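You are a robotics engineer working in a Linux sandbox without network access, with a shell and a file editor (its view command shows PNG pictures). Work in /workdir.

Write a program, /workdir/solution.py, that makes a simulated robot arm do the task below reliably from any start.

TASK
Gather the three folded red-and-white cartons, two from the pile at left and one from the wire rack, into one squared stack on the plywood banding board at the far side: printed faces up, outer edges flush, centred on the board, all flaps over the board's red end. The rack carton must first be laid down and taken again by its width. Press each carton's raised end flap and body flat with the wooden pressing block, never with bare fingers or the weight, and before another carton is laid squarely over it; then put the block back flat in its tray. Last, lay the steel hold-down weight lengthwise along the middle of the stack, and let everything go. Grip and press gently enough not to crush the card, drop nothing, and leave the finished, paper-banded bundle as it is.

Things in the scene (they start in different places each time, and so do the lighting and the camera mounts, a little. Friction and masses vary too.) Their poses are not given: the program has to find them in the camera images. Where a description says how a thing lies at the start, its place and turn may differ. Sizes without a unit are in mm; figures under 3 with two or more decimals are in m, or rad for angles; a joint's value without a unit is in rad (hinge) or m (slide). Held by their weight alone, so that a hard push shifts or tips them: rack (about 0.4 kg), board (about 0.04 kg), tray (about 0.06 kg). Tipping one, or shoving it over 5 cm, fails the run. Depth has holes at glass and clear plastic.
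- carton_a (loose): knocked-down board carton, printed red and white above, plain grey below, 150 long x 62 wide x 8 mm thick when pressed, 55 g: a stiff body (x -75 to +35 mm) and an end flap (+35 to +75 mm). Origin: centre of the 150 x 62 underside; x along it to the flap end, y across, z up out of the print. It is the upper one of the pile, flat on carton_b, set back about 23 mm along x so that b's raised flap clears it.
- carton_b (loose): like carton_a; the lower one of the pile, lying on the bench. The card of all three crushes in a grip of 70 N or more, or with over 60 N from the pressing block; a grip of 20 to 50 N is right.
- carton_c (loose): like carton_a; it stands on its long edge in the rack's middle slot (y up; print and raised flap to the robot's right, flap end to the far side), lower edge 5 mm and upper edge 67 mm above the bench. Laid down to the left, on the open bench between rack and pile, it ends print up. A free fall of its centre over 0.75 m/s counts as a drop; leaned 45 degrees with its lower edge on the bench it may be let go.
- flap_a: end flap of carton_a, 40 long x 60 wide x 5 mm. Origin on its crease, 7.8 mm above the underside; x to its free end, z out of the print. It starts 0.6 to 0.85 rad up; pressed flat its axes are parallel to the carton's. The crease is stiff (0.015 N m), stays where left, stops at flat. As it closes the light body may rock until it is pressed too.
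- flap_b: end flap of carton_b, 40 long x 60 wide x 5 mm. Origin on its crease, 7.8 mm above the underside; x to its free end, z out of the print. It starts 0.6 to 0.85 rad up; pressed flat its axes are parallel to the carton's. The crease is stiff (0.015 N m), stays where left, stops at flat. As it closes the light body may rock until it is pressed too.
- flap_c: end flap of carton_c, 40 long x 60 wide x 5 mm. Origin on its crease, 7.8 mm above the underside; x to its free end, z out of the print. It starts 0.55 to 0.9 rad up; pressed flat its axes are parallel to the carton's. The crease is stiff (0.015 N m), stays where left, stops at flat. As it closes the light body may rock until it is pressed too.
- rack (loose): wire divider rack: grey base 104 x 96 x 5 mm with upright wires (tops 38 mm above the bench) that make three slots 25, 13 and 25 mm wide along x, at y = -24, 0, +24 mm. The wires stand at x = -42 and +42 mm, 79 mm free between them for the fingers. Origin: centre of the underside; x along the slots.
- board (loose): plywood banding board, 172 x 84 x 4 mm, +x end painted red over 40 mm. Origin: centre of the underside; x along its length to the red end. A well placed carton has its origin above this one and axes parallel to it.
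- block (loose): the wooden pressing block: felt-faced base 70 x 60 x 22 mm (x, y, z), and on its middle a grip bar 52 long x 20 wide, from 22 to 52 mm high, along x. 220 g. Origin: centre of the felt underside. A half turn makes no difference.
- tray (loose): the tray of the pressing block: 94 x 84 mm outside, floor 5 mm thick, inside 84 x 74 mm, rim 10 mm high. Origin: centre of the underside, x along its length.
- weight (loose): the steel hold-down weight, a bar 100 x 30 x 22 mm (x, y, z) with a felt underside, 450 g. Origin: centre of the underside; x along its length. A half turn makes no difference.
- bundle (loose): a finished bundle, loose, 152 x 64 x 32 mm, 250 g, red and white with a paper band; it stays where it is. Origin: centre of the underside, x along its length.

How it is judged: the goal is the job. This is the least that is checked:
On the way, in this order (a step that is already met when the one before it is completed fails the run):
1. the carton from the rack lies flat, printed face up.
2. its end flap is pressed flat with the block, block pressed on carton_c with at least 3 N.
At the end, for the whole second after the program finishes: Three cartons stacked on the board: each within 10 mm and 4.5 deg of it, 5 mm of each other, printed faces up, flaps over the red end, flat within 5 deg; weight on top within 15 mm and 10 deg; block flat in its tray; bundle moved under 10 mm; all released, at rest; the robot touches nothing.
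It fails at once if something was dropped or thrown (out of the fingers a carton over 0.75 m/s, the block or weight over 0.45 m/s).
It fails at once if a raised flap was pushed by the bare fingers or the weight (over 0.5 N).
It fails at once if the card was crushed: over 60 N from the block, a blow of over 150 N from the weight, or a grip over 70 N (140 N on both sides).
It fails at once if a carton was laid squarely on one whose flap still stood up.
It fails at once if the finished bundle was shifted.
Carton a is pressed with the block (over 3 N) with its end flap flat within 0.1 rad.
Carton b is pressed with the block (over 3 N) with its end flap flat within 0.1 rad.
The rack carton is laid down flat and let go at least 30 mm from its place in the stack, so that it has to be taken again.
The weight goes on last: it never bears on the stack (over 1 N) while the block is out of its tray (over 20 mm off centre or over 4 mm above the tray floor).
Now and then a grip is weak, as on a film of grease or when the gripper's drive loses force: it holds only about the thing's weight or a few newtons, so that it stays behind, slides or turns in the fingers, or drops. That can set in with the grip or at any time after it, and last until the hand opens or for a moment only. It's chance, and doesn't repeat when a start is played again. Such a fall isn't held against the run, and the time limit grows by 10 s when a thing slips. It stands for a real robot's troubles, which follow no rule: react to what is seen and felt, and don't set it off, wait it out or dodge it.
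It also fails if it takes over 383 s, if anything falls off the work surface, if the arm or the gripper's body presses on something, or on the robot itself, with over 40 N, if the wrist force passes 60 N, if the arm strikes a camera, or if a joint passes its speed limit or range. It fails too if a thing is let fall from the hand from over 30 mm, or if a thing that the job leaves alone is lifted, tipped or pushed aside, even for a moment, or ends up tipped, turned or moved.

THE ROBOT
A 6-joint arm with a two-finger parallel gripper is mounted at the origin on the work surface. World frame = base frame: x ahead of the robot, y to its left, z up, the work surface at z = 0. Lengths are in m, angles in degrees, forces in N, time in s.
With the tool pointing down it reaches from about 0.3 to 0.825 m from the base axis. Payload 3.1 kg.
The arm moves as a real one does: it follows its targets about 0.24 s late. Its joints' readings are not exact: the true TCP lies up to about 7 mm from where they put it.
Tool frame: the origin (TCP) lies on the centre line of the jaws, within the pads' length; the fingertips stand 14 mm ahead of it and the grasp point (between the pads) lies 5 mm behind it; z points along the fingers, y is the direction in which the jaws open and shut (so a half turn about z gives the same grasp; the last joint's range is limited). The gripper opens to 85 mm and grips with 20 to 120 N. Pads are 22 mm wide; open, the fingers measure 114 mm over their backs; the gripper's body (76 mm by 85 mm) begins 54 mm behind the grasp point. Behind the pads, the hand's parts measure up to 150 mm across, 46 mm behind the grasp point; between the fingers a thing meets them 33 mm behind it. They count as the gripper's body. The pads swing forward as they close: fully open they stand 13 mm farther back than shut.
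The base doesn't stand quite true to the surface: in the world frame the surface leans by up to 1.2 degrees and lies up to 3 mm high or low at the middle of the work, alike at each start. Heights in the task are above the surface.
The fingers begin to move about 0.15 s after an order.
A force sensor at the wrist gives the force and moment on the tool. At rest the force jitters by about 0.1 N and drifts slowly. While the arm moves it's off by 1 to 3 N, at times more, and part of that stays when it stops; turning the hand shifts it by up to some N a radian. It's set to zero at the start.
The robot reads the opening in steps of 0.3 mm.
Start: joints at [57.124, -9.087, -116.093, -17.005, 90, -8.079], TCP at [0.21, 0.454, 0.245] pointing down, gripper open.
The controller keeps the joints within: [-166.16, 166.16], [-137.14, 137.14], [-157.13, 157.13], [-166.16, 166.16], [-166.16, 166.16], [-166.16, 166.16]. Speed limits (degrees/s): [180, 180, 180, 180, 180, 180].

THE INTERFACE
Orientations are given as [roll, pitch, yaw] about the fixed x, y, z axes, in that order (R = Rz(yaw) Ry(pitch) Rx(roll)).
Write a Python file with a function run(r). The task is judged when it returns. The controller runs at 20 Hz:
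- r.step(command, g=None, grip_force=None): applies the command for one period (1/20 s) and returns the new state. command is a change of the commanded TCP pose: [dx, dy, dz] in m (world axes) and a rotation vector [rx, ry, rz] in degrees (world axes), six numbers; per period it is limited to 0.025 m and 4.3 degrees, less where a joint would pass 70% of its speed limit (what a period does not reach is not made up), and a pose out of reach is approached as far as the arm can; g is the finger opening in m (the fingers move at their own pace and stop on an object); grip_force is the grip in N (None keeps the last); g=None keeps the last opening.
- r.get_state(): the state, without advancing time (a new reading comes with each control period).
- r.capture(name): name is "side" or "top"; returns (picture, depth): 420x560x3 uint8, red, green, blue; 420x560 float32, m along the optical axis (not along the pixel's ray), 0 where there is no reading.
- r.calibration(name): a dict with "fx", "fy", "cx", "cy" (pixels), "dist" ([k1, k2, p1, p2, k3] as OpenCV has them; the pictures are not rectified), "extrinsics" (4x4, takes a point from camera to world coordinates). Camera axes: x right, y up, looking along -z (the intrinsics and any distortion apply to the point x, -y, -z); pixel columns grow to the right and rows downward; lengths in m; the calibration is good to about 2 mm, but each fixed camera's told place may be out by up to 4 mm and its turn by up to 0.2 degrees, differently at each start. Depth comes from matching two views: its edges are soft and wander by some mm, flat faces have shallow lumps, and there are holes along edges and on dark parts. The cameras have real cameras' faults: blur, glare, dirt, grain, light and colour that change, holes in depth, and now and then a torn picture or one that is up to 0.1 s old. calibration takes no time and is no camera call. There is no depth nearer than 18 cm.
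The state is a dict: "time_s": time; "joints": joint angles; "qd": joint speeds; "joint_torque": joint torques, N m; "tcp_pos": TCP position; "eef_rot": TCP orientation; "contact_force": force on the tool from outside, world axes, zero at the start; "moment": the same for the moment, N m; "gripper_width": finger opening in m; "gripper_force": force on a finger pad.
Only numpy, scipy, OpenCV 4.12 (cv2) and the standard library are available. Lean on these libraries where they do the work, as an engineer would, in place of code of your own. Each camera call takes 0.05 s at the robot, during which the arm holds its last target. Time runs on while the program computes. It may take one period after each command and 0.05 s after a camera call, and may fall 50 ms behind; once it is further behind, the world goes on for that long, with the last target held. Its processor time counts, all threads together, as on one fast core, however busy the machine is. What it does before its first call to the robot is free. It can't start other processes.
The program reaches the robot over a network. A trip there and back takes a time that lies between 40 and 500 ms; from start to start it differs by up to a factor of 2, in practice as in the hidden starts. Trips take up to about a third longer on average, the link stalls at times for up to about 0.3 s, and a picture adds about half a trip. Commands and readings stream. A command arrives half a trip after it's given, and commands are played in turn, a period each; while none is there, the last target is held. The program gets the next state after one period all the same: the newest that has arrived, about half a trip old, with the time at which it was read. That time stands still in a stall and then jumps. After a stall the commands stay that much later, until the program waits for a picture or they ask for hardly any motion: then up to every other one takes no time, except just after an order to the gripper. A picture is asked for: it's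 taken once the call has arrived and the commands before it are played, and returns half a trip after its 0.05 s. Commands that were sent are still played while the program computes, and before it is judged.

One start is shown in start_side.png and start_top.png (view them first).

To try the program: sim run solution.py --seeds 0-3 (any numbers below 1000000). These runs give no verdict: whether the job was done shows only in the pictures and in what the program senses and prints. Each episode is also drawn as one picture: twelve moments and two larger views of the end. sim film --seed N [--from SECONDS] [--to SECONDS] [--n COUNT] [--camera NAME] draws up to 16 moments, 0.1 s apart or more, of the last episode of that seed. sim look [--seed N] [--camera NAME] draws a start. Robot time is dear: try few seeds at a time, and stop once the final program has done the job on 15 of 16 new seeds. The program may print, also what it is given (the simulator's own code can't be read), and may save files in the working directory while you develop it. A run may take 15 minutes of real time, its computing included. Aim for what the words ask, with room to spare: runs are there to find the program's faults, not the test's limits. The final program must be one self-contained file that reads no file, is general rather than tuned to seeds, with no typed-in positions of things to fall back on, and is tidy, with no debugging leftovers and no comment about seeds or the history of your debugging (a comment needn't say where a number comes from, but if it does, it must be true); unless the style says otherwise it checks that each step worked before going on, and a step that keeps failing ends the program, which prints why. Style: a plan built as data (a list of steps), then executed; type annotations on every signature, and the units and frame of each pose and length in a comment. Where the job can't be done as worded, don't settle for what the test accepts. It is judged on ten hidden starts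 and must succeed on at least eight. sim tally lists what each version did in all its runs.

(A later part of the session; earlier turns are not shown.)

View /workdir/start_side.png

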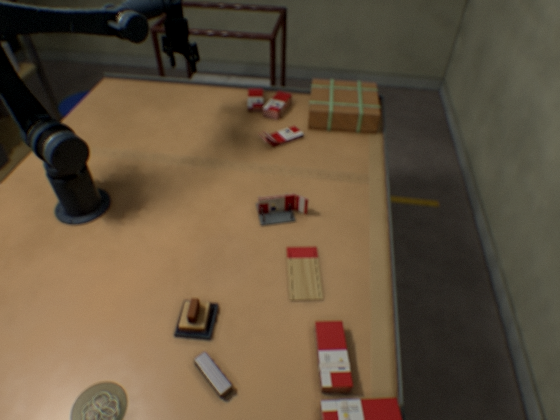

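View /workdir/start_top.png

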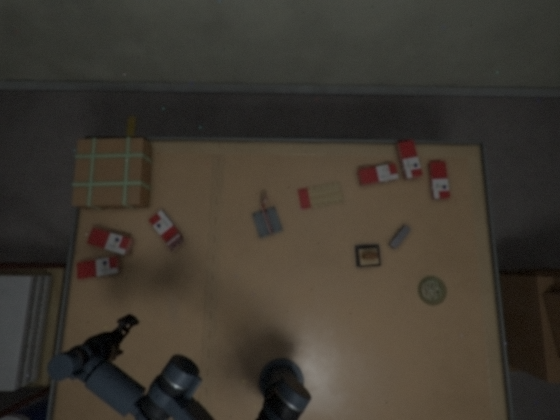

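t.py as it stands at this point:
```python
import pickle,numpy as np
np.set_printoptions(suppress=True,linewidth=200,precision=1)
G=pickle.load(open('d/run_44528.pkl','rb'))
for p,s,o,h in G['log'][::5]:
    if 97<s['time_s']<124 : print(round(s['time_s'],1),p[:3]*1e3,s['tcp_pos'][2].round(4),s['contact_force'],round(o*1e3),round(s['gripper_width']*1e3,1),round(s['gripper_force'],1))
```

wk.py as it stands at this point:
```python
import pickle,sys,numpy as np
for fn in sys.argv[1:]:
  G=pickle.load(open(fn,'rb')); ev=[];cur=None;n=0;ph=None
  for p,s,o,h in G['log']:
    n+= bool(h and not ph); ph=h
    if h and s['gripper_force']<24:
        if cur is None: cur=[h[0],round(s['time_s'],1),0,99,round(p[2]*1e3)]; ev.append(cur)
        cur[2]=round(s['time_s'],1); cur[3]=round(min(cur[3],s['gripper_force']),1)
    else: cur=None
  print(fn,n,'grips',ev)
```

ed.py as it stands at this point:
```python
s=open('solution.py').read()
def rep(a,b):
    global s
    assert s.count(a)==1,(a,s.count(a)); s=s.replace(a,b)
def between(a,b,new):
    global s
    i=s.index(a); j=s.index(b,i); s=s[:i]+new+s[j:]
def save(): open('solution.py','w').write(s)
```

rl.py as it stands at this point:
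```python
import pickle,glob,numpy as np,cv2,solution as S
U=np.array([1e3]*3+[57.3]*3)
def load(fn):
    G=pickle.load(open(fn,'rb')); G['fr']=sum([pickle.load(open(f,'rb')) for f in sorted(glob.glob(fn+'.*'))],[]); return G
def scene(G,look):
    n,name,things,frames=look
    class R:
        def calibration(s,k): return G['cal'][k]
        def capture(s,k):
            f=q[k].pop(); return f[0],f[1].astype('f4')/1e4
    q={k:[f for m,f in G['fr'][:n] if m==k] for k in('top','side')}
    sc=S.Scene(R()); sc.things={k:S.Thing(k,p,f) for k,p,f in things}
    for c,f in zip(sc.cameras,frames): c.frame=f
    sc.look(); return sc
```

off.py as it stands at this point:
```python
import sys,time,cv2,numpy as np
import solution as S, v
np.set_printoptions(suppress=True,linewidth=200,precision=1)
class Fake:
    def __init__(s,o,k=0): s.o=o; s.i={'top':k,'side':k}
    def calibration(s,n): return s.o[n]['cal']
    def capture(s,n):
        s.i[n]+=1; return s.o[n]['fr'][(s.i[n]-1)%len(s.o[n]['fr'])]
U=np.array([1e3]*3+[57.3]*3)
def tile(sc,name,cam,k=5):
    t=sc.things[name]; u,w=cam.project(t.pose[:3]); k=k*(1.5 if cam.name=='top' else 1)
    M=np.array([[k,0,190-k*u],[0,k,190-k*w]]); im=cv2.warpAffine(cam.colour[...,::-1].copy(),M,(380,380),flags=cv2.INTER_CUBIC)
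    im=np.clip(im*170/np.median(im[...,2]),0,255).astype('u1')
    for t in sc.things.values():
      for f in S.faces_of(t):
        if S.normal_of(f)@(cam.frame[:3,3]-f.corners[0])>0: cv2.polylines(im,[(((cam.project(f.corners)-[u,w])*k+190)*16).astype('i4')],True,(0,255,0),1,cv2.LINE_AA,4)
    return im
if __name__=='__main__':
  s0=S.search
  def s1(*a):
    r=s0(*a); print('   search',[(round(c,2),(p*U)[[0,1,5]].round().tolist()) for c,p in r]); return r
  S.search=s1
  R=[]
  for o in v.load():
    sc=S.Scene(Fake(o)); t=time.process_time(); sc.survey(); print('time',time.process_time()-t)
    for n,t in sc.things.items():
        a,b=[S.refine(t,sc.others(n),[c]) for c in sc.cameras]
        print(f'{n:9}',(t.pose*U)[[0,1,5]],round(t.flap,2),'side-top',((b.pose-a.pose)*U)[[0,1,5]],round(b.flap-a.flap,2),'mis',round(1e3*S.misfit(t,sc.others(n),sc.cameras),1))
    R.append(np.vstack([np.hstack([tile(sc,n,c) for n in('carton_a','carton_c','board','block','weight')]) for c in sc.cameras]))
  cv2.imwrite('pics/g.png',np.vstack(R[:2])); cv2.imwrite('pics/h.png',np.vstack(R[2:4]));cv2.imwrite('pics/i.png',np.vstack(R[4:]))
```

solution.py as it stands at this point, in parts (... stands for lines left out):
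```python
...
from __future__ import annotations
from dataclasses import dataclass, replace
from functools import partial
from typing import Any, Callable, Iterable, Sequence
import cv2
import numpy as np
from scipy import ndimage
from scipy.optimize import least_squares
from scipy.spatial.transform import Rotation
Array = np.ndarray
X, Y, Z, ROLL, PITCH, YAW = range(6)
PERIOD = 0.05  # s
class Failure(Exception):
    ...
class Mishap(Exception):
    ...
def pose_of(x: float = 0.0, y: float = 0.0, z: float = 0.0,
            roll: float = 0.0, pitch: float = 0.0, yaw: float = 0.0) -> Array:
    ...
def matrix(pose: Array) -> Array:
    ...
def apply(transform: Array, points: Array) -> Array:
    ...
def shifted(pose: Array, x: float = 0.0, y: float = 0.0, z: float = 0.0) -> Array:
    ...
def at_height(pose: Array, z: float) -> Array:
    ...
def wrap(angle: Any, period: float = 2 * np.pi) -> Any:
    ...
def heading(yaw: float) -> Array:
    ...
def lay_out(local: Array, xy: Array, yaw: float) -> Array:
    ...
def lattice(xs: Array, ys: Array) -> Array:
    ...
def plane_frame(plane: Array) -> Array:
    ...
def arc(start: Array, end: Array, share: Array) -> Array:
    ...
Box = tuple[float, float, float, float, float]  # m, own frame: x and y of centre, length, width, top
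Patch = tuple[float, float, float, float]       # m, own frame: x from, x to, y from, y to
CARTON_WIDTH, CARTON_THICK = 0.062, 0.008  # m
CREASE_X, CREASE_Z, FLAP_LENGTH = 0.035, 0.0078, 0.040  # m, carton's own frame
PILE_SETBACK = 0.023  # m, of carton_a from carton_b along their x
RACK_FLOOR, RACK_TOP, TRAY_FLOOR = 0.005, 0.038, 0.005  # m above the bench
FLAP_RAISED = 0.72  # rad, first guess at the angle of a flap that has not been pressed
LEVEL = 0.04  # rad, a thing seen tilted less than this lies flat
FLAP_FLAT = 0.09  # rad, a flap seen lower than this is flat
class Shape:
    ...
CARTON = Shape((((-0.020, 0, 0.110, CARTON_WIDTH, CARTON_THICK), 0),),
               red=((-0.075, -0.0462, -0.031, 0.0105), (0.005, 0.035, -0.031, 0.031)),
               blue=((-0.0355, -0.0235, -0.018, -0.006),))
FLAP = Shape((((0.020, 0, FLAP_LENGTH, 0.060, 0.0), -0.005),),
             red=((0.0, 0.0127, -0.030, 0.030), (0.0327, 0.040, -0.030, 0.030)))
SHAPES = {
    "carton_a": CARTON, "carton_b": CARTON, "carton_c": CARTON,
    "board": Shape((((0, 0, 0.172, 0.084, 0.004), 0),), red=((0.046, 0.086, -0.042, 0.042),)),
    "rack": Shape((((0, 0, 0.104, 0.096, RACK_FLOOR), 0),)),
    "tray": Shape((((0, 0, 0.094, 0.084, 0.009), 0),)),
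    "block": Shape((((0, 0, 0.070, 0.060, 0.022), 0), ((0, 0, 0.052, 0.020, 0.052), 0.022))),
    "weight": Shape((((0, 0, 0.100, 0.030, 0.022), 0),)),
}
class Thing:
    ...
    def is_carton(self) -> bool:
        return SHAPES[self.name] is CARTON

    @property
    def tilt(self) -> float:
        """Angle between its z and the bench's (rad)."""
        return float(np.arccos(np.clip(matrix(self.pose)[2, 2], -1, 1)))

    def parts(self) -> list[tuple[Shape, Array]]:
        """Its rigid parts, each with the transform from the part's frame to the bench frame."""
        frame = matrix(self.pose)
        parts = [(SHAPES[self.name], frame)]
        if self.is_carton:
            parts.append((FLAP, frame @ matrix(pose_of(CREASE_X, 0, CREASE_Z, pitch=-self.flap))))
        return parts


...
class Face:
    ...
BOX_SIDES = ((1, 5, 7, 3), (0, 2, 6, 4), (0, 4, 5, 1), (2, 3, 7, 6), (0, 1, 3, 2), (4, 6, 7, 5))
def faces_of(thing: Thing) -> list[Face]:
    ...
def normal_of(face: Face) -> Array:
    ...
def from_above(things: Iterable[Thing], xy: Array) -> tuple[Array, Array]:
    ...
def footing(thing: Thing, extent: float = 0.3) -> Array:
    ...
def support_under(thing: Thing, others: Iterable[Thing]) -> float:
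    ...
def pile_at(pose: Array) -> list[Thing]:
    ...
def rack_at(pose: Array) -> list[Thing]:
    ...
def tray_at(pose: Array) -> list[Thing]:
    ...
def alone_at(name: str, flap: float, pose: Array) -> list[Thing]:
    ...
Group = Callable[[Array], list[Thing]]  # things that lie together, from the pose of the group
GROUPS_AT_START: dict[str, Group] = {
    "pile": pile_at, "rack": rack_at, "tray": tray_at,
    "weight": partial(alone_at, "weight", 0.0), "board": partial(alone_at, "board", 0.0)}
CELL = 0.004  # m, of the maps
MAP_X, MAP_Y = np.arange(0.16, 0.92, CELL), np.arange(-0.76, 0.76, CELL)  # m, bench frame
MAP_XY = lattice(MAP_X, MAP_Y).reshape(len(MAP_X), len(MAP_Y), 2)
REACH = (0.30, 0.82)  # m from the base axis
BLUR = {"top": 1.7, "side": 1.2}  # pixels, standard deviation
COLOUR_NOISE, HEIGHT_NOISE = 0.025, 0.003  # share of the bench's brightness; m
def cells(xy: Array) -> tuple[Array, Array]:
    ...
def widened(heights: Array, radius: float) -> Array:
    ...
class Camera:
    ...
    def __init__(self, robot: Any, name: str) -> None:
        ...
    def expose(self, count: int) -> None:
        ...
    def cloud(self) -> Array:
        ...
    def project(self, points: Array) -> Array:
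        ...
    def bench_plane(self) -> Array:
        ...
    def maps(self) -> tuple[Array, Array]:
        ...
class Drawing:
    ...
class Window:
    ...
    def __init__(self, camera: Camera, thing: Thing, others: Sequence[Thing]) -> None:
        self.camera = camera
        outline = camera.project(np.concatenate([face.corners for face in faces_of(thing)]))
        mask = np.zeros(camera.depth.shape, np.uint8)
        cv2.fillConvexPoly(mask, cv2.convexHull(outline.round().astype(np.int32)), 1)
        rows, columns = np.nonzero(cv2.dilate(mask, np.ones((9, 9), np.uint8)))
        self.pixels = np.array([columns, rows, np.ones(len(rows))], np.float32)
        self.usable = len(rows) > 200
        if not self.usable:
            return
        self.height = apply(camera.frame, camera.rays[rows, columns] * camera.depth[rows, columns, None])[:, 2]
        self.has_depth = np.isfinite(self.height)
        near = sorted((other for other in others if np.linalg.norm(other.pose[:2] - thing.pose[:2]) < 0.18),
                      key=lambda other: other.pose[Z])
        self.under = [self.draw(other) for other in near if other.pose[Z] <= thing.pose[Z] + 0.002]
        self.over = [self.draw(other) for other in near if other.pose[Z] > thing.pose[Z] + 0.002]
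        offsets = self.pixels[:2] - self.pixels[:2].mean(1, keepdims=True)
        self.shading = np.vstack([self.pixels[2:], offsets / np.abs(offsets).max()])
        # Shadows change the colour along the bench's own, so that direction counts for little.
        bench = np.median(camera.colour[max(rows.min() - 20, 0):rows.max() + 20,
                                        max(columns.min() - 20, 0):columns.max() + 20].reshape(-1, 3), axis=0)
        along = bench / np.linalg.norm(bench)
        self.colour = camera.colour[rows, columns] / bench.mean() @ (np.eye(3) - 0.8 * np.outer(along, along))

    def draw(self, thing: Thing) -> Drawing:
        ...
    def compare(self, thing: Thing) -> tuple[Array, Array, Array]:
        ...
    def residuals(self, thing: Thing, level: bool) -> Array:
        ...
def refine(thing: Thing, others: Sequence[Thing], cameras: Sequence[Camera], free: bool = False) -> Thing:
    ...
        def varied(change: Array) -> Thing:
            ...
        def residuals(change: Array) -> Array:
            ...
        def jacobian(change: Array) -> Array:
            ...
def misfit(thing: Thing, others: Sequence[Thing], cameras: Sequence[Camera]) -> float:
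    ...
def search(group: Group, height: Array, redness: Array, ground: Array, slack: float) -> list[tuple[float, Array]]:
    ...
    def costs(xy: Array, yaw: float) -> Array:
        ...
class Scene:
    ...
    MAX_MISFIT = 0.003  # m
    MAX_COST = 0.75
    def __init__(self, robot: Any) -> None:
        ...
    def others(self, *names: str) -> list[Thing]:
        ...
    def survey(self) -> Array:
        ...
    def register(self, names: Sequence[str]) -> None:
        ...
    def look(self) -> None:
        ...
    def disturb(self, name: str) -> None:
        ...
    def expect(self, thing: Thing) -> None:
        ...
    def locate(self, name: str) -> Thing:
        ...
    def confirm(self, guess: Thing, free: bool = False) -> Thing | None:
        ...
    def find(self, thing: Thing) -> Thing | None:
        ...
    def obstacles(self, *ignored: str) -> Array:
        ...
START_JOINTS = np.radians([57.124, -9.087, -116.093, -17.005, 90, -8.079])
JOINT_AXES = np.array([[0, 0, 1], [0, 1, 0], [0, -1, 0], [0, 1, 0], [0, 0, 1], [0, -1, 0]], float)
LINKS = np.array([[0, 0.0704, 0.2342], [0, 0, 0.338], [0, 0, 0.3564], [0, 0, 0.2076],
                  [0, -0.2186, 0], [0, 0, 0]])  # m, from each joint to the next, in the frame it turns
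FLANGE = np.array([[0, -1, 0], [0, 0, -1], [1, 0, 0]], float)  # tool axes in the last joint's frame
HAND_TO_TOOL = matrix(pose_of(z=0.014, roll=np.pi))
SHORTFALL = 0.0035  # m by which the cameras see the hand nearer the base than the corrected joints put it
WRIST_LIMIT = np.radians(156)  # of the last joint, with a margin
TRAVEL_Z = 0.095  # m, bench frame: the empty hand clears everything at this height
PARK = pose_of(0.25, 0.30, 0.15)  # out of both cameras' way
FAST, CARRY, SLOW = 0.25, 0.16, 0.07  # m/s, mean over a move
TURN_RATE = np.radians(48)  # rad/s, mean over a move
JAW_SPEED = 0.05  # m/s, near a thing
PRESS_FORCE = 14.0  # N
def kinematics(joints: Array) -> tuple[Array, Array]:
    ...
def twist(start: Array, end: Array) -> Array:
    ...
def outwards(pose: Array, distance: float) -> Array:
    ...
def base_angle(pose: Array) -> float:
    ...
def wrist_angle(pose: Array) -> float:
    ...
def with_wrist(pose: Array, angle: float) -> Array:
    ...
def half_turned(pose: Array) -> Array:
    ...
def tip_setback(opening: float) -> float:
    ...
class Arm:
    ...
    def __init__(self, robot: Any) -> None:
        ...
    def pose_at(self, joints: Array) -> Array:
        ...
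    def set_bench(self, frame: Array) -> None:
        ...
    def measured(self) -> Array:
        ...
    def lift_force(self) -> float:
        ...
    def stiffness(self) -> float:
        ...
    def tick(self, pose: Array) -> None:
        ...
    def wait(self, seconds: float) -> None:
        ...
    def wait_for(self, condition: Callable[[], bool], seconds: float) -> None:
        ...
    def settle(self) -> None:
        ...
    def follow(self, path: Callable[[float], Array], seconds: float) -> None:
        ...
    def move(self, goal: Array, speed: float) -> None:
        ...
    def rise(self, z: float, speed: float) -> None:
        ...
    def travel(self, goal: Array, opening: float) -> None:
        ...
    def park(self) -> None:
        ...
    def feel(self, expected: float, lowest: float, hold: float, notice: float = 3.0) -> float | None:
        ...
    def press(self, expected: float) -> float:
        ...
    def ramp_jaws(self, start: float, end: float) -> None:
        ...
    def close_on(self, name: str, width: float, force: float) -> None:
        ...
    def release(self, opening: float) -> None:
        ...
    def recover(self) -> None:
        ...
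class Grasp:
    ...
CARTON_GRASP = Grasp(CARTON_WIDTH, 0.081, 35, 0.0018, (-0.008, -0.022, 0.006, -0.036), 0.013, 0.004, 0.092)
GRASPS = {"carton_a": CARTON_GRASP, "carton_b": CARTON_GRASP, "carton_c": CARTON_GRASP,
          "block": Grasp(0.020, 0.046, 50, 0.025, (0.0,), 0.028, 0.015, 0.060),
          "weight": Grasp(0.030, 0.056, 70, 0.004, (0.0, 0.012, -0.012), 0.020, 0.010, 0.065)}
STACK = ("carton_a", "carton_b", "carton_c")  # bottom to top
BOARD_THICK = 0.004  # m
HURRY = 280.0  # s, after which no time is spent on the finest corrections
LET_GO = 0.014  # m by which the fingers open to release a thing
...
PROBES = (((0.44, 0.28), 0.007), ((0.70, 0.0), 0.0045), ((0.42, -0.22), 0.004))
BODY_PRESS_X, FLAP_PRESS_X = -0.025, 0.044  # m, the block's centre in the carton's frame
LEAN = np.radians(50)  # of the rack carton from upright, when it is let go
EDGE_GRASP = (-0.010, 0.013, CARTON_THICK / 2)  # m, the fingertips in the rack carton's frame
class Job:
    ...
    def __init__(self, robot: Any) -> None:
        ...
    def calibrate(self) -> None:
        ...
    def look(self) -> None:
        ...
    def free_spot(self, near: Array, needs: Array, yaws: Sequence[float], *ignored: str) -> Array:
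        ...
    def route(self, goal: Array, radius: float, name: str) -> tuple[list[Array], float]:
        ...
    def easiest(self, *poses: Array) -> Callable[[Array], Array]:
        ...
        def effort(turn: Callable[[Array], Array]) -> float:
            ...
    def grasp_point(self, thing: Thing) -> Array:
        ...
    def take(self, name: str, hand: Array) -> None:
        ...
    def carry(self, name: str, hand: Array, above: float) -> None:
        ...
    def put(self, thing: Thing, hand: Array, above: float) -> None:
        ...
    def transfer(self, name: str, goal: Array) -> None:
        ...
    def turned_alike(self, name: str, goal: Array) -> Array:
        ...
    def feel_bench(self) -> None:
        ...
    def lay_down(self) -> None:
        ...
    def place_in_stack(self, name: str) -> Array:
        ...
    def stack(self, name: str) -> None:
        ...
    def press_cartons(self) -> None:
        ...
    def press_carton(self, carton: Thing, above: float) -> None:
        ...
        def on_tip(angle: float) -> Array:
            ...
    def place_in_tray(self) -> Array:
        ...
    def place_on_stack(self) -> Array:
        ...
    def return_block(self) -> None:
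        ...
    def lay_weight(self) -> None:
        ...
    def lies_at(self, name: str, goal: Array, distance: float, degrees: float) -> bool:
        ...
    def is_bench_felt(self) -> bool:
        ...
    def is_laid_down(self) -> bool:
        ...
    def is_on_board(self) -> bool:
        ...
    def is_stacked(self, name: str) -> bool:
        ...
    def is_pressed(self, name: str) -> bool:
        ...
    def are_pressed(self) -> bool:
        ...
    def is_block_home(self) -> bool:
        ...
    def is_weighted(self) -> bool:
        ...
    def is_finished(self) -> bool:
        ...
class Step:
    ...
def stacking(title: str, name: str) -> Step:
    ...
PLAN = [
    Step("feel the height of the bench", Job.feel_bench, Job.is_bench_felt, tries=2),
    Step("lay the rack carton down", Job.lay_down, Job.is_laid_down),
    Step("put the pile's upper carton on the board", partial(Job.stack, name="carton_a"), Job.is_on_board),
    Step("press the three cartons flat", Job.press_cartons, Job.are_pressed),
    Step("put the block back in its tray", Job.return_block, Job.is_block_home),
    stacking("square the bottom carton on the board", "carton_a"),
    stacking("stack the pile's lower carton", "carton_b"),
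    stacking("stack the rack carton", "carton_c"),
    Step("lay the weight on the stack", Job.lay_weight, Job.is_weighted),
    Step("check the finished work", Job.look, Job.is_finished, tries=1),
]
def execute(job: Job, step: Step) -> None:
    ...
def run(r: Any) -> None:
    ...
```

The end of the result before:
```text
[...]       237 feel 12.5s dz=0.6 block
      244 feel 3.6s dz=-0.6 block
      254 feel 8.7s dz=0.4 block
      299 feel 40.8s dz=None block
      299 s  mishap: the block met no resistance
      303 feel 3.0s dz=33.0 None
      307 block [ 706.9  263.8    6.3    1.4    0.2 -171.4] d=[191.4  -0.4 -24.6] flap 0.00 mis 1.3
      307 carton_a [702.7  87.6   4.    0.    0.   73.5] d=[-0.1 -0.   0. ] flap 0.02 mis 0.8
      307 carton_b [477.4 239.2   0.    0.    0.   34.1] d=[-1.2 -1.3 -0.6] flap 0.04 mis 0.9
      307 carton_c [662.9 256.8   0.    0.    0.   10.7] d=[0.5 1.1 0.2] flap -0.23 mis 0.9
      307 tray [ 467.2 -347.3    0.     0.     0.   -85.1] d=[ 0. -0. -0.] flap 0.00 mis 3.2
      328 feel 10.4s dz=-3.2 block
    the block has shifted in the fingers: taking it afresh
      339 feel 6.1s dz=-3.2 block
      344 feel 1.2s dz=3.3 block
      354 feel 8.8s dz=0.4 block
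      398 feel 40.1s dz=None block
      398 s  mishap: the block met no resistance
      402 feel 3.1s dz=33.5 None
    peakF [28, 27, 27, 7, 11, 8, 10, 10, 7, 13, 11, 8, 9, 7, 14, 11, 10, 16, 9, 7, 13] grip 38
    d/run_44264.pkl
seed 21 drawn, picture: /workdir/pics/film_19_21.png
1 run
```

```bash
cd /workdir; cat > t.py <<'E'
import pickle,numpy as np
np.set_printoptions(suppress=True,linewidth=200,precision=1)
G=pickle.load(open('d/run_44264.pkl','rb'))
for p,s,o,h in G['log'][::6]:
    t=s['time_s']
    if 165<t<172 or 324<t<346 or 352<t<362: print(round(s['time_s'],1),p[:3]*1e3,s['tcp_pos'][2].round(4),s['contact_force'],s['moment'],round(o*1e3),round(s['gripper_width']*1e3,1),round(s['gripper_force'],1))
E
python3 t.py; python3 wk.py d/run_44328.pkl d/run_44264.pkl
```

View /workdir/pics/film_18_20.png

```text
165.3 [503.  256.5  64. ] 0.0831 [-0.9 -2.  -3.2] [-0.   0.1  0. ] 0 19.1 48.9
165.6 [505.1 257.9  61.6] 0.087 [-0.2  0.6 -1.9] [ 0. -0.  0.] 0 19.1 48.9
165.9 [509.1 260.5  55.7] 0.0789 [ 0.5 -0.8 -1.9] [0. 0. 0.] 0 19.1 48.9
166.2 [512.5 262.8  47.5] 0.0755 [ 0.1 -0.7 -1.8] [0. 0. 0.] 0 19.1 48.9
166.5 [514.  263.9  40.2] 0.0714 [ 0.1 -1.2 -1.4] [0. 0. 0.] 0 19.1 48.9
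166.8 [514.4 264.1  36.7] 0.0649 [ 0.4 -0.2 -1.7] [ 0.1 -0.   0. ] 0 19.1 48.9
167.1 [514.4 264.1  36.6] 0.0564 [ 0.5 -0.7 -1.5] [ 0. -0.  0.] 0 19.1 48.9
167.4 [514.4 264.1  36.6] 0.0505 [ 0.5 -0.5 -1.1] [ 0. -0.  0.] 0 19.1 48.9
167.7 [514.4 264.1  36.6] 0.0486 [ 0.1 -0.7 -1.3] [0. 0. 0.] 0 19.1 48.9
168.0 [514.4 264.1  34.6] 0.0484 [ 0.1 -0.6 -1.2] [0. 0. 0.] 0 19.1 48.9
168.3 [514.4 264.1  33.9] 0.0484 [ 0.1 -0.6 -1.1] [0. 0. 0.] 0 19.1 48.9
168.6 [514.4 264.1  33.5] 0.0477 [ 0.2 -0.7 -1.2] [0. 0. 0.] 0 19.1 48.9
168.9 [514.4 264.1  32.5] 0.0463 [ 0.2 -0.7 -1.3] [0. 0. 0.] 0 19.1 48.9
169.2 [514.4 264.1  32.5] 0.0461 [-0.  -0.5 -1.2] [0. 0. 0.] 0 19.1 48.9
169.5 [514.4 264.1  32.5] 0.0456 [-1.  -1.   1.6] [-0.1  0.3 -0. ] 0 19.1 49.4
169.8 [514.4 264.1  32.4] 0.0455 [-2.  -1.2  4.4] [-0.3  0.5 -0. ] 0 19.1 49.8
170.1 [514.4 264.1  32.4] 0.0455 [-2.3 -1.2  5.6] [-0.3  0.6 -0. ] 0 19.1 50.0
170.3 [514.4 264.1  32.4] 0.0455 [-2.4 -1.2  5.7] [-0.3  0.6 -0. ] 0 19.1 50.0
170.7 [514.4 264.1  32.4] 0.0455 [-2.3 -1.2  6.2] [-0.4  0.6 -0. ] 0 19.1 50.0
171.0 [514.4 264.1  32.4] 0.0454 [-2.3 -1.3  6.3] [-0.4  0.6 -0. ] 0 19.1 50.1
171.3 [514.4 264.1  32.3] 0.0454 [-2.3 -1.3  6.4] [-0.4  0.6 -0. ] 0 19.1 50.1
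171.6 [514.4 264.1  32.3] 0.0454 [-2.3 -1.3  6.4] [-0.4  0.7 -0. ] 0 19.1 50.1
171.9 [514.4 264.1  32.3] 0.0454 [-2.4 -1.2  6.5] [-0.4  0.6 -0. ] 0 19.1 50.1
324.2 [638.3 252.1  37.1] 0.0505 [ 0.3 -0.4 -1.6] [0. 0. 0.] 0 19.4 33.7
324.5 [638.3 252.1  35.7] 0.0491 [ 0.4 -0.6 -1.6] [ 0. -0.  0.] 0 19.4 33.7
324.8 [638.3 252.1  34.3] 0.0477 [ 0.3 -0.8 -1.5] [0. 0. 0.] 0 19.4 33.7
325.1 [638.3 252.1  33.1] 0.0465 [ 0.3 -0.6 -1.6] [0. 0. 0.] 0 19.4 33.7
325.4 [638.3 252.1  31.6] 0.045 [ 0.5 -0.7 -1.6] [0. 0. 0.] 0 19.4 33.7
325.7 [638.3 252.1  31.6] 0.0438 [ 0.2 -0.9 -1.6] [0. 0. 0.] 0 19.4 33.7
326.0 [638.3 252.1  30.8] 0.0423 [ 0.4 -0.7 -1.4] [0. 0. 0.] 0 19.4 33.7
326.4 [638.3 252.1  29.9] 0.0416 [ 0.3 -0.7 -1.4] [0. 0. 0.] 0 19.4 33.7
326.6 [638.3 252.1  29.9] 0.0416 [-0.  -0.8 -0.6] [-0.   0.1  0. ] 0 19.4 33.8
326.9 [638.3 252.1  29.8] 0.0413 [-1.4 -0.6  3.4] [-0.1  0.3 -0. ] 0 19.4 34.5
327.2 [638.3 252.1  29.3] 0.0408 [1.5 0.3 3.6] [ 0.1 -0.2  0. ] 0 19.4 35.3
327.5 [638.3 252.1  28.5] 0.0402 [0.8 0.2 4.3] [ 0.  -0.1 -0. ] 0 19.4 36.3
327.9 [638.3 252.1  28.4] 0.0401 [-0.4 -0.4  6.7] [-0.1  0.1 -0. ] 0 19.4 37.9
328.1 [638.3 252.1  28.2] 0.04 [-2.5 -1.2  9.6] [-0.2  0.5 -0. ] 0 19.7 34.3
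328.4 [638.3 252.1  28.2] 0.04 [-2.6 -1.1 10.1] [-0.2  0.5 -0. ] 0 19.7 34.2
328.7 [638.3 252.1  28.2] 0.04 [-2.5 -1.1 10.5] [-0.2  0.5 -0. ] 29 19.7 34.2
329.1 [638.3 252.1  28.2] 0.04 [-2.7 -1.2 10.6] [-0.2  0.5 -0. ] 34 19.7 34.1
329.4 [638.3 252.1  28.2] 0.0396 [3.4 2.1 7.4] [ 0.4 -0.5  0.1] 34 26.5 4.0
329.6 [638.3 252.1  33.3] 0.039 [2.2 0.7 5.6] [ 0.2 -0.4  0.1] 34 34.1 2.8
329.9 [638.3 252.1  33.3] 0.039 [2.  0.3 5.6] [ 0.1 -0.3  0. ] 34 34.1 2.7
330.2 [638.3 252.1  33.3] 0.039 [1.8 0.5 5.7] [ 0.1 -0.3  0. ] 34 34.1 2.8
330.6 [638.3 252.1  33.3] 0.039 [3.8 1.  7.4] [ 0.2 -0.7  0.1] 34 34.1 3.5
330.9 [638.3 252.1  33.3] 0.039 [3.8 0.8 6.8] [ 0.2 -0.7  0.1] 34 34.1 3.3
331.1 [638.3 252.1  33.3] 0.039 [3.9 0.8 6.8] [ 0.2 -0.7  0.1] 34 34.1 3.3
331.4 [638.3 252.1  33.3] 0.039 [3.9 0.8 6.6] [ 0.2 -0.7  0.1] 34 34.1 3.3
331.7 [638.3 252.1  33.3] 0.039 [3.9 0.8 6.7] [ 0.2 -0.7  0.1] 30 34.1 3.3
332.0 [638.3 252.1  33.3] 0.039 [3.9 0.9 6.6] [ 0.2 -0.7  0.1] 16 34.1 3.3
332.3 [638.3 252.1  33.3] 0.039 [3.9 0.8 6.8] [ 0.2 -0.7  0.1] 0 34.1 3.3
332.6 [638.3 252.1  33.3] 0.0399 [-4.9 -5.7 16.7] [-0.4  1.2 -0.1] 0 19.7 30.8
332.9 [638.3 252.1  35.9] 0.04 [-4.2 -1.7 13.3] [-0.2  0.9 -0. ] 0 19.4 57.2
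333.2 [638.3 252.1  36.3] 0.04 [-3.9 -1.9 13.2] [-0.3  0.8 -0. ] 0 19.4 57.2
333.5 [638.3 252.1  36.3] 0.04 [3.9 0.8 6.7] [ 0.3 -0.7 -0. ] 0 19.4 56.5
333.8 [638.3 252.1  36.3] 0.0403 [ 1.4 -0.3  0.3] [ 0.  -0.3  0. ] 0 19.4 56.2
334.1 [638.3 252.1  36.3] 0.0438 [ 0.5 -0.7 -2. ] [ 0. -0.  0.] 0 19.4 56.1
334.4 [638.3 252.1  36.3] 0.0448 [ 0.4 -0.9 -1.5] [ 0. -0.  0.] 0 19.4 56.1
334.7 [638.3 252.1  36.3] 0.0456 [ 0.7 -0.8 -1.7] [ 0. -0.  0.] 0 19.4 56.1
335.0 [638.3 252.1  36.3] 0.046 [ 0.4 -0.5 -1.7] [0. 0. 0.] 0 19.4 56.1
335.3 [638.3 252.1  33.9] 0.0461 [ 0.4 -0.6 -1.6] [ 0. -0.  0.] 0 19.4 56.1
335.6 [638.3 252.1  32.4] 0.0461 [ 0.3 -0.7 -1.7] [ 0. -0.  0.] 0 19.4 56.1
335.9 [638.3 252.1  32.4] 0.0461 [ 0.5 -0.8 -1.7] [ 0. -0.  0.] 0 19.4 56.1
336.2 [638.3 252.1  32.4] 0.0469 [ 0.1 -0.6 -1. ] [ 0. -0.  0.] 0 19.4 56.1
336.5 [638.3 252.1  31.6] 0.0438 [ 0.7 -0.6 -1.7] [ 0.  0. -0.] 0 19.4 56.1
336.8 [638.3 252.1  31.5] 0.0431 [ 0.4 -0.6 -1.6] [ 0. -0.  0.] 0 19.4 56.1
337.1 [638.3 252.1  31.3] 0.0426 [ 0.3 -0.7 -1.6] [ 0. -0.  0.] 0 19.4 56.1
337.4 [638.3 252.1  30.7] 0.0424 [ 0.5 -0.6 -1.6] [ 0. -0. -0.] 0 19.4 56.1
337.8 [638.3 252.1  29.9] 0.0416 [ 0.5 -0.6 -1.3] [0. 0. 0.] 0 19.4 56.1
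338.0 [638.3 252.1  29.2] 0.0408 [ 0.6 -0.7 -1.7] [0. 0. 0.] 0 19.4 56.1
338.3 [638.3 252.1  28.9] 0.0402 [-0.2 -0.5  0.7] [-0.   0.1 -0. ] 0 19.4 56.4
338.6 [638.3 252.1  28.5] 0.0401 [-1.4 -0.9  2.8] [-0.1  0.4 -0. ] 0 19.4 56.8
338.9 [638.3 252.1  28.4] 0.0401 [-3.  -1.3  6.1] [-0.3  0.7 -0. ] 0 19.4 56.4
339.2 [638.3 252.1  28.3] 0.0401 [-3.5 -1.5  8. ] [-0.4  0.9 -0. ] 0 19.4 56.7
339.5 [638.3 252.1  28.3] 0.0401 [-3.9 -1.6  8.5] [-0.4  1.  -0. ] 0 19.4 56.8
339.8 [638.3 252.1  38.7] 0.04 [-3.9 -1.7  8.9] [-0.5  1.1 -0. ] 0 19.4 56.8
340.1 [654.6 255.3  42.1] 0.0401 [-3.7 -1.7  9. ] [-0.5  1.  -0. ] 0 19.4 56.8
340.4 [701.2 264.1  42.1] 0.0401 [-3.8 -1.7  8.9] [-0.5  1.  -0. ] 0 19.4 56.8
340.6 [705.9 264.9  34.1] 0.041 [-0.2 -0.5 -0.7] [0. 0. 0.] 0 19.4 55.3
341.0 [705.9 264.9  34. ] 0.0537 [-0.3 -1.7 -2.1] [ 0. -0.  0.] 0 19.4 55.3
341.3 [706.  264.9  33.8] 0.0514 [ 0.9  0.2 -1.3] [ 0. -0.  0.] 0 19.4 49.1
341.6 [706.  264.9  33.4] 0.0435 [ 0.5 -0.3 -1.6] [0. 0. 0.] 0 19.1 54.5
341.9 [706.  264.9  33.1] 0.0423 [ 0.2 -0.6 -1.1] [0. 0. 0.] 0 19.1 54.7
342.2 [706.  264.9  33. ] 0.0423 [-0.  -0.8 -0.5] [-0.   0.1 -0. ] 0 19.1 55.0
342.6 [706.  264.9  32.5] 0.0423 [-0.7 -0.8  1.1] [-0.1  0.3 -0. ] 0 19.1 55.1
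342.8 [706.  264.9  30.1] 0.0422 [-1.6 -0.9  2.7] [-0.2  0.5 -0. ] 0 19.1 55.3
343.1 [706.  264.9  29.1] 0.0422 [-1.7 -0.9  3.9] [-0.2  0.6 -0. ] 0 19.1 55.5
343.4 [706.  264.9  29.1] 0.0421 [-3.3 -1.3  9. ] [-0.3  1.  -0. ] 0 19.1 56.2
343.7 [706.  264.9  31.2] 0.0421 [-5.1 -1.9 13.6] [-0.6  1.6  0. ] 0 19.1 56.9
344.1 [706.  264.9  31.2] 0.0421 [-5.3 -2.1 14.4] [-0.6  1.6  0. ] 0 19.1 56.9
344.3 [706.  264.9  43.7] 0.0421 [-4.6 -1.8 12.5] [-0.5  1.4  0. ] 0 19.1 56.8
344.6 [704.8 264.7  61.3] 0.0421 [-4.8 -1.9 12.4] [-0.5  1.5 -0. ] 0 19.1 56.8
344.9 [662.7 256.8  61.3] 0.0423 [3.5 0.8 4.1] [ 0.1 -0.4  0. ] 0 19.1 55.4
345.2 [638.3 252.1  61.3] 0.0607 [ 1.7 -0.7 -1.1] [ 0.  -0.1  0. ] 0 19.1 54.8
345.6 [638.3 252.1  61.3] 0.0713 [ 0.6 -1.  -1.6] [ 0. -0.  0.] 0 19.1 54.8
345.8 [638.3 252.1  61.3] 0.0729 [ 0.1 -1.4 -2.1] [0. 0. 0.] 0 19.1 54.8
352.1 [638.3 252.1  37.3] 0.0507 [ 0.4 -0.4 -1.7] [0. 0. 0.] 0 19.1 54.8
352.4 [638.3 252.1  35.8] 0.0491 [ 0.6 -0.7 -1.6] [ 0. -0.  0.] 0 19.1 54.8
352.7 [638.3 252.1  34.9] 0.0483 [ 0.4 -0.5 -1.7] [ 0. -0.  0.] 0 19.1 54.8
353.0 [638.3 252.1  33.5] 0.0469 [ 0.5 -0.3 -1.7] [ 0. -0.  0.] 0 19.1 54.8
353.3 [638.3 252.1  31.8] 0.0452 [ 0.5 -0.3 -1.6] [0. 0. 0.] 0 19.1 54.8
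353.6 [638.3 252.1  31.6] 0.0441 [ 0.3 -0.3 -1.6] [0. 0. 0.] 0 19.1 54.8
353.9 [638.3 252.1  31.6] 0.0437 [-1.2 -0.9  2.2] [-0.1  0.3 -0. ] 0 19.1 55.3
354.2 [638.3 252.1  31.8] 0.0436 [-3.3 -1.4  7.4] [-0.3  0.8 -0. ] 0 19.1 56.0
354.5 [638.3 252.1  31.8] 0.0436 [-3.4 -1.4  7.8] [-0.4  0.8 -0. ] 0 19.1 56.0
354.8 [638.3 252.1  35.3] 0.0436 [-3.5 -1.4  7.8] [-0.4  0.8 -0.1] 0 19.1 56.0
355.1 [642.7 253.   45.7] 0.0436 [-3.5 -1.4  7.9] [-0.4  0.8 -0. ] 0 19.1 56.0
355.4 [688.4 261.7  45.7] 0.0436 [-3.4 -1.4  7.8] [-0.4  0.8 -0. ] 0 19.1 56.0
355.8 [705.9 264.9  41.7] 0.0454 [-0.3 -0.5 -1.9] [-0.  0.  0.] 0 19.1 54.7
356.0 [705.9 264.9  37.6] 0.0579 [ 0.1  0.  -1.9] [0.  0.1 0. ] 0 19.1 54.8
356.3 [706.  264.9  37.4] 0.0575 [ 0.4 -1.3 -2.1] [ 0. -0.  0.] 0 19.1 54.8
356.6 [706.  264.9  37.1] 0.0481 [ 0.2 -0.7 -1.7] [ 0. -0.  0.] 0 19.1 54.8
356.9 [706.  264.9  36.7] 0.0459 [ 0.3 -0.5 -1.6] [ 0. -0.  0.] 0 19.1 54.8
357.2 [706.  264.9  36.5] 0.0458 [ 0.6 -0.5 -1.6] [0. 0. 0.] 0 19.1 54.8
357.5 [706.  264.9  36.5] 0.0456 [ 0.5 -0.7 -1.6] [ 0. -0.  0.] 0 19.1 54.8
357.8 [706.  264.9  34.5] 0.0453 [ 0.5 -0.6 -1.6] [ 0. -0.  0.] 0 19.1 54.8
358.1 [706.  264.9  32.2] 0.0452 [ 0.4 -0.7 -1.5] [ 0. -0.  0.] 0 19.1 54.8
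358.4 [706.  264.9  31.7] 0.0445 [ 0.3 -0.7 -1.6] [ 0. -0.  0.] 0 19.1 54.8
358.7 [706.  264.9  31.6] 0.0426 [ 0.6 -0.3 -1.8] [ 0.  0. -0.] 0 19.1 54.8
359.0 [706.  264.9  31.6] 0.0423 [-0.6 -0.8  1.3] [-0.1  0.4 -0. ] 0 19.1 55.2
359.3 [706.  264.9  31.5] 0.0422 [-2.1 -1.   4.7] [-0.3  0.7 -0. ] 0 19.1 55.6
359.6 [706.  264.9  31.5] 0.0422 [-2.7 -1.2  6.1] [-0.3  0.9 -0. ] 0 19.1 55.8
359.9 [706.  264.9  31.5] 0.0422 [-2.5 -1.3  5.9] [-0.3  0.8 -0. ] 0 19.1 55.8
360.2 [706.  264.9  31.5] 0.0422 [-2.2 -1.1  6.1] [-0.3  0.8 -0. ] 0 19.1 55.8
360.5 [706.  264.9  31.5] 0.0422 [-2.4 -1.   6.2] [-0.3  0.8 -0. ] 0 19.1 55.8
360.8 [706.  264.9  31.5] 0.0422 [-2.5 -1.1  6.2] [-0.3  0.8 -0. ] 0 19.1 55.8
361.1 [706.  264.9  31.5] 0.0422 [-2.5 -1.1  6.2] [-0.3  0.8 -0. ] 0 19.1 55.8
361.4 [706.  264.9  31.5] 0.0422 [-2.4 -1.1  6.2] [-0.3  0.8 -0. ] 0 19.1 55.8
361.7 [706.  264.9  31.5] 0.0422 [-2.4 -1.2  6.2] [-0.3  0.8 -0. ] 0 19.1 55.8
d/run_44328.pkl 11 grips [['carton_c', 43.9, 44.3, 0.0, 99], ['carton_a', 59.2, 59.6, 0.0, 25], ['carton_b', 228.7, 229.0, 1.8, 23], ['carton_b', 229.1, 229.1, 0.0, 23], ['carton_b', 248.6, 249.0, 3.2, 8], ['weight', 287.8, 288.2, 0.0, 52]]
d/run_44264.pkl 9 grips [['carton_c', 37.5, 39.0, 0.0, 51], ['carton_a', 75.5, 76.0, 0.0, 44], ['block', 112.8, 113.2, 0.0, 77], ['block', 341.4, 341.4, 13.2, 34]]
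```

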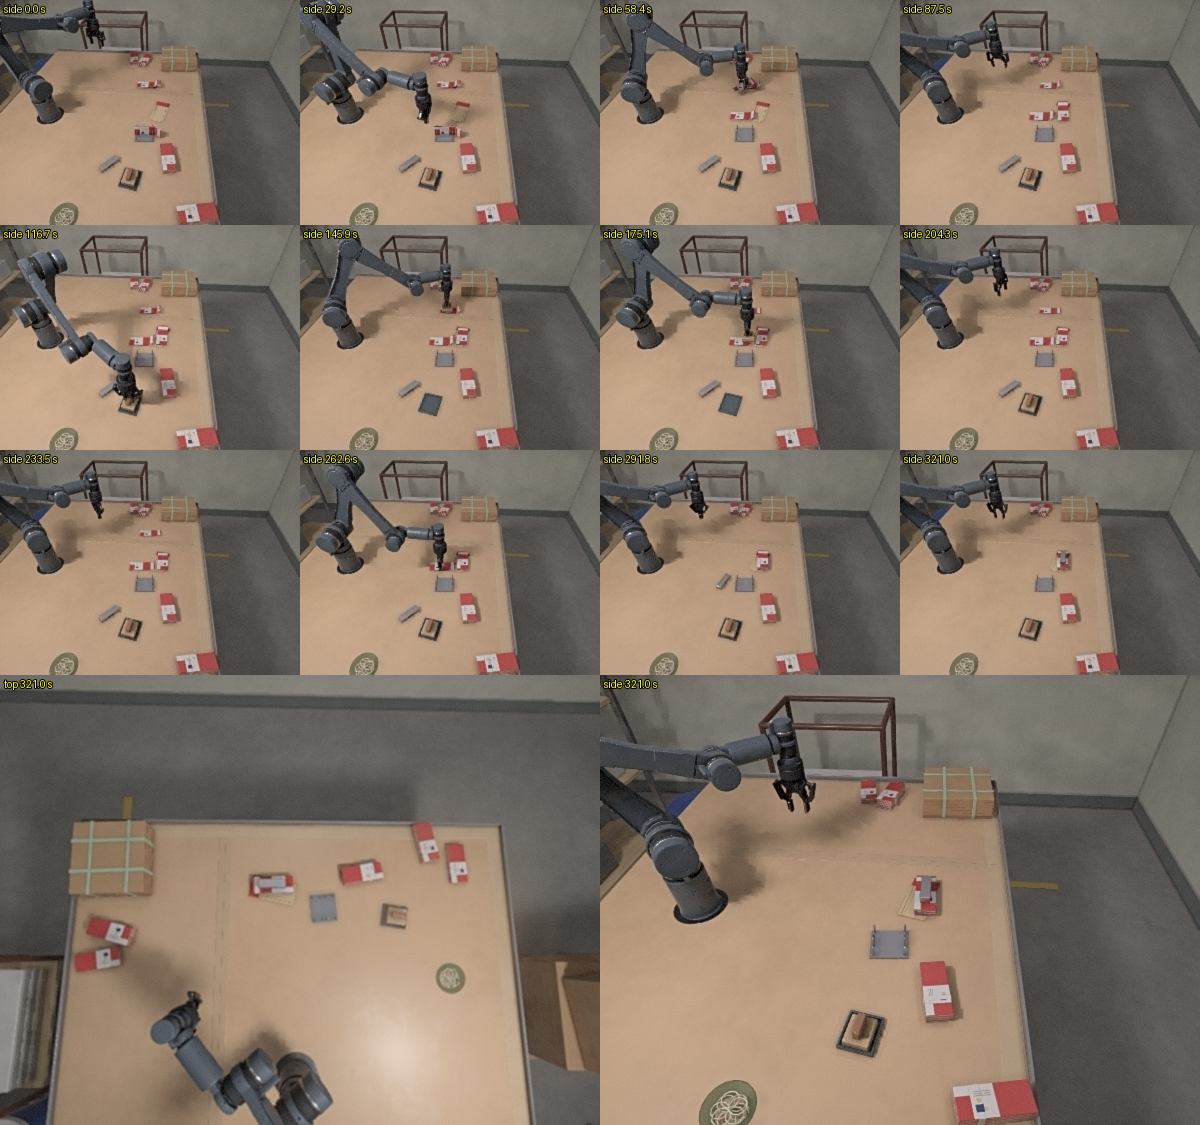

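```bash
cd /workdir; python3 - <<'E'
from ed import *
rep('''                      key=lambda other: other.pose[Z])
        self.under = [self.draw(other) for other in near if other.pose[Z] <= thing.pose[Z] + 0.002]
        self.over = [self.draw(other) for other in near if other.pose[Z] > thing.pose[Z] + 0.002]
''','''                      key=lambda other: other.top)
        self.under = [self.draw(other) for other in near if other.top <= thing.top + 0.002]
        self.over = [self.draw(other) for other in near if other.top > thing.top + 0.002]
''')
rep('''    def parts(self''','''    @property
    def top(self) -> float:
        """Height (m, bench frame) of its first box, were it to lie flat."""
        return float(self.pose[Z] + SHAPES[self.name].boxes[0][0][4])

    def parts(self''')
save()
E
cat > t.py <<'E'
from rl import *
import off
np.set_printoptions(suppress=True,linewidth=200,precision=1)
G=load('d/run_44328.pkl'); R=[]
b0=[p for k,p,f in G['looks'][0][2] if k=='board'][0]; print(b0*U)
for l in G['looks']:
  if l[1]=='board':
    sc=scene(G,l); old=sc.things['board']; o=sc.others('board'); t0=S.Thing('board',b0); t=S.refine(t0,o,sc.cameras)
    W=[S.Window(c,t0,o) for c in sc.cameras]; cost=lambda x:round(sum((np.sqrt(1+w.residuals(x,True)**2)-1).sum() for w in W))
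    print(l[0],(old.pose-b0)*U,(t.pose-b0)*U,cost(t0),cost(t),cost(old),[((S.refine(t0,o,[c]).pose-b0)*U)[[0,1,5]] for c in sc.cameras]); sc.things['board']=t
    R.append(np.vstack([off.tile(sc,'board',c,4) for c in sc.cameras]))
cv2.imwrite('pics/g.png',np.hstack(R[:5]))
E
OMP_NUM_THREADS=1 python3 t.py
```

View /workdir/pics/g.png

```text
[656.3  84.2   0.    0.    0.   77.6]
12 [14.1 -1.1  0.   0.   0.  11.6] [ 0.   0.1  0.   0.   0.  -0.1] 3518 3516 5465 [array([-0. , -0.6,  0.1]), array([ 0.1,  0.5, -0.2])]
16 [19.4 -6.4  0.   0.   0.  17.8] [-1.3  0.8  0.   0.   0.  -0.8] 4866 4838 5902 [array([-2.6,  0.6, -1.4]), array([-0.8,  1.1, -0.5])]
20 [14.5 -0.6  0.   0.   0.  10.8] [ 1.1 -1.2  0.   0.   0.  -0.4] 6375 6294 6640 [array([-0.9, -0.9, -1.2]), array([ 2.2, -1.4,  0.2])]
24 [12.9  2.   0.   0.   0.  10.4] [-0.1 -0.3  0.   0.   0.  -0. ] 6512 6511 6739 [array([-1. ,  0.3, -0. ]), array([ 0.1, -0.8, -0. ])]
28 [16.7 -0.7  0.   0.   0.  14.6] [-1.2 -1.3  0.   0.   0.  -0.6] 3379 3322 4050 [array([-4.2, -0.9, -2.8]), array([-0.6, -1.3, -0.1])]
32 [16.  -0.3  0.   0.   0.  14.8] [-2.  -1.4  0.   0.   0.  -0.4] 3457 3331 4007 [array([-4.1, -1. , -2. ]), array([-1.6, -1.4, -0.1])]
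```

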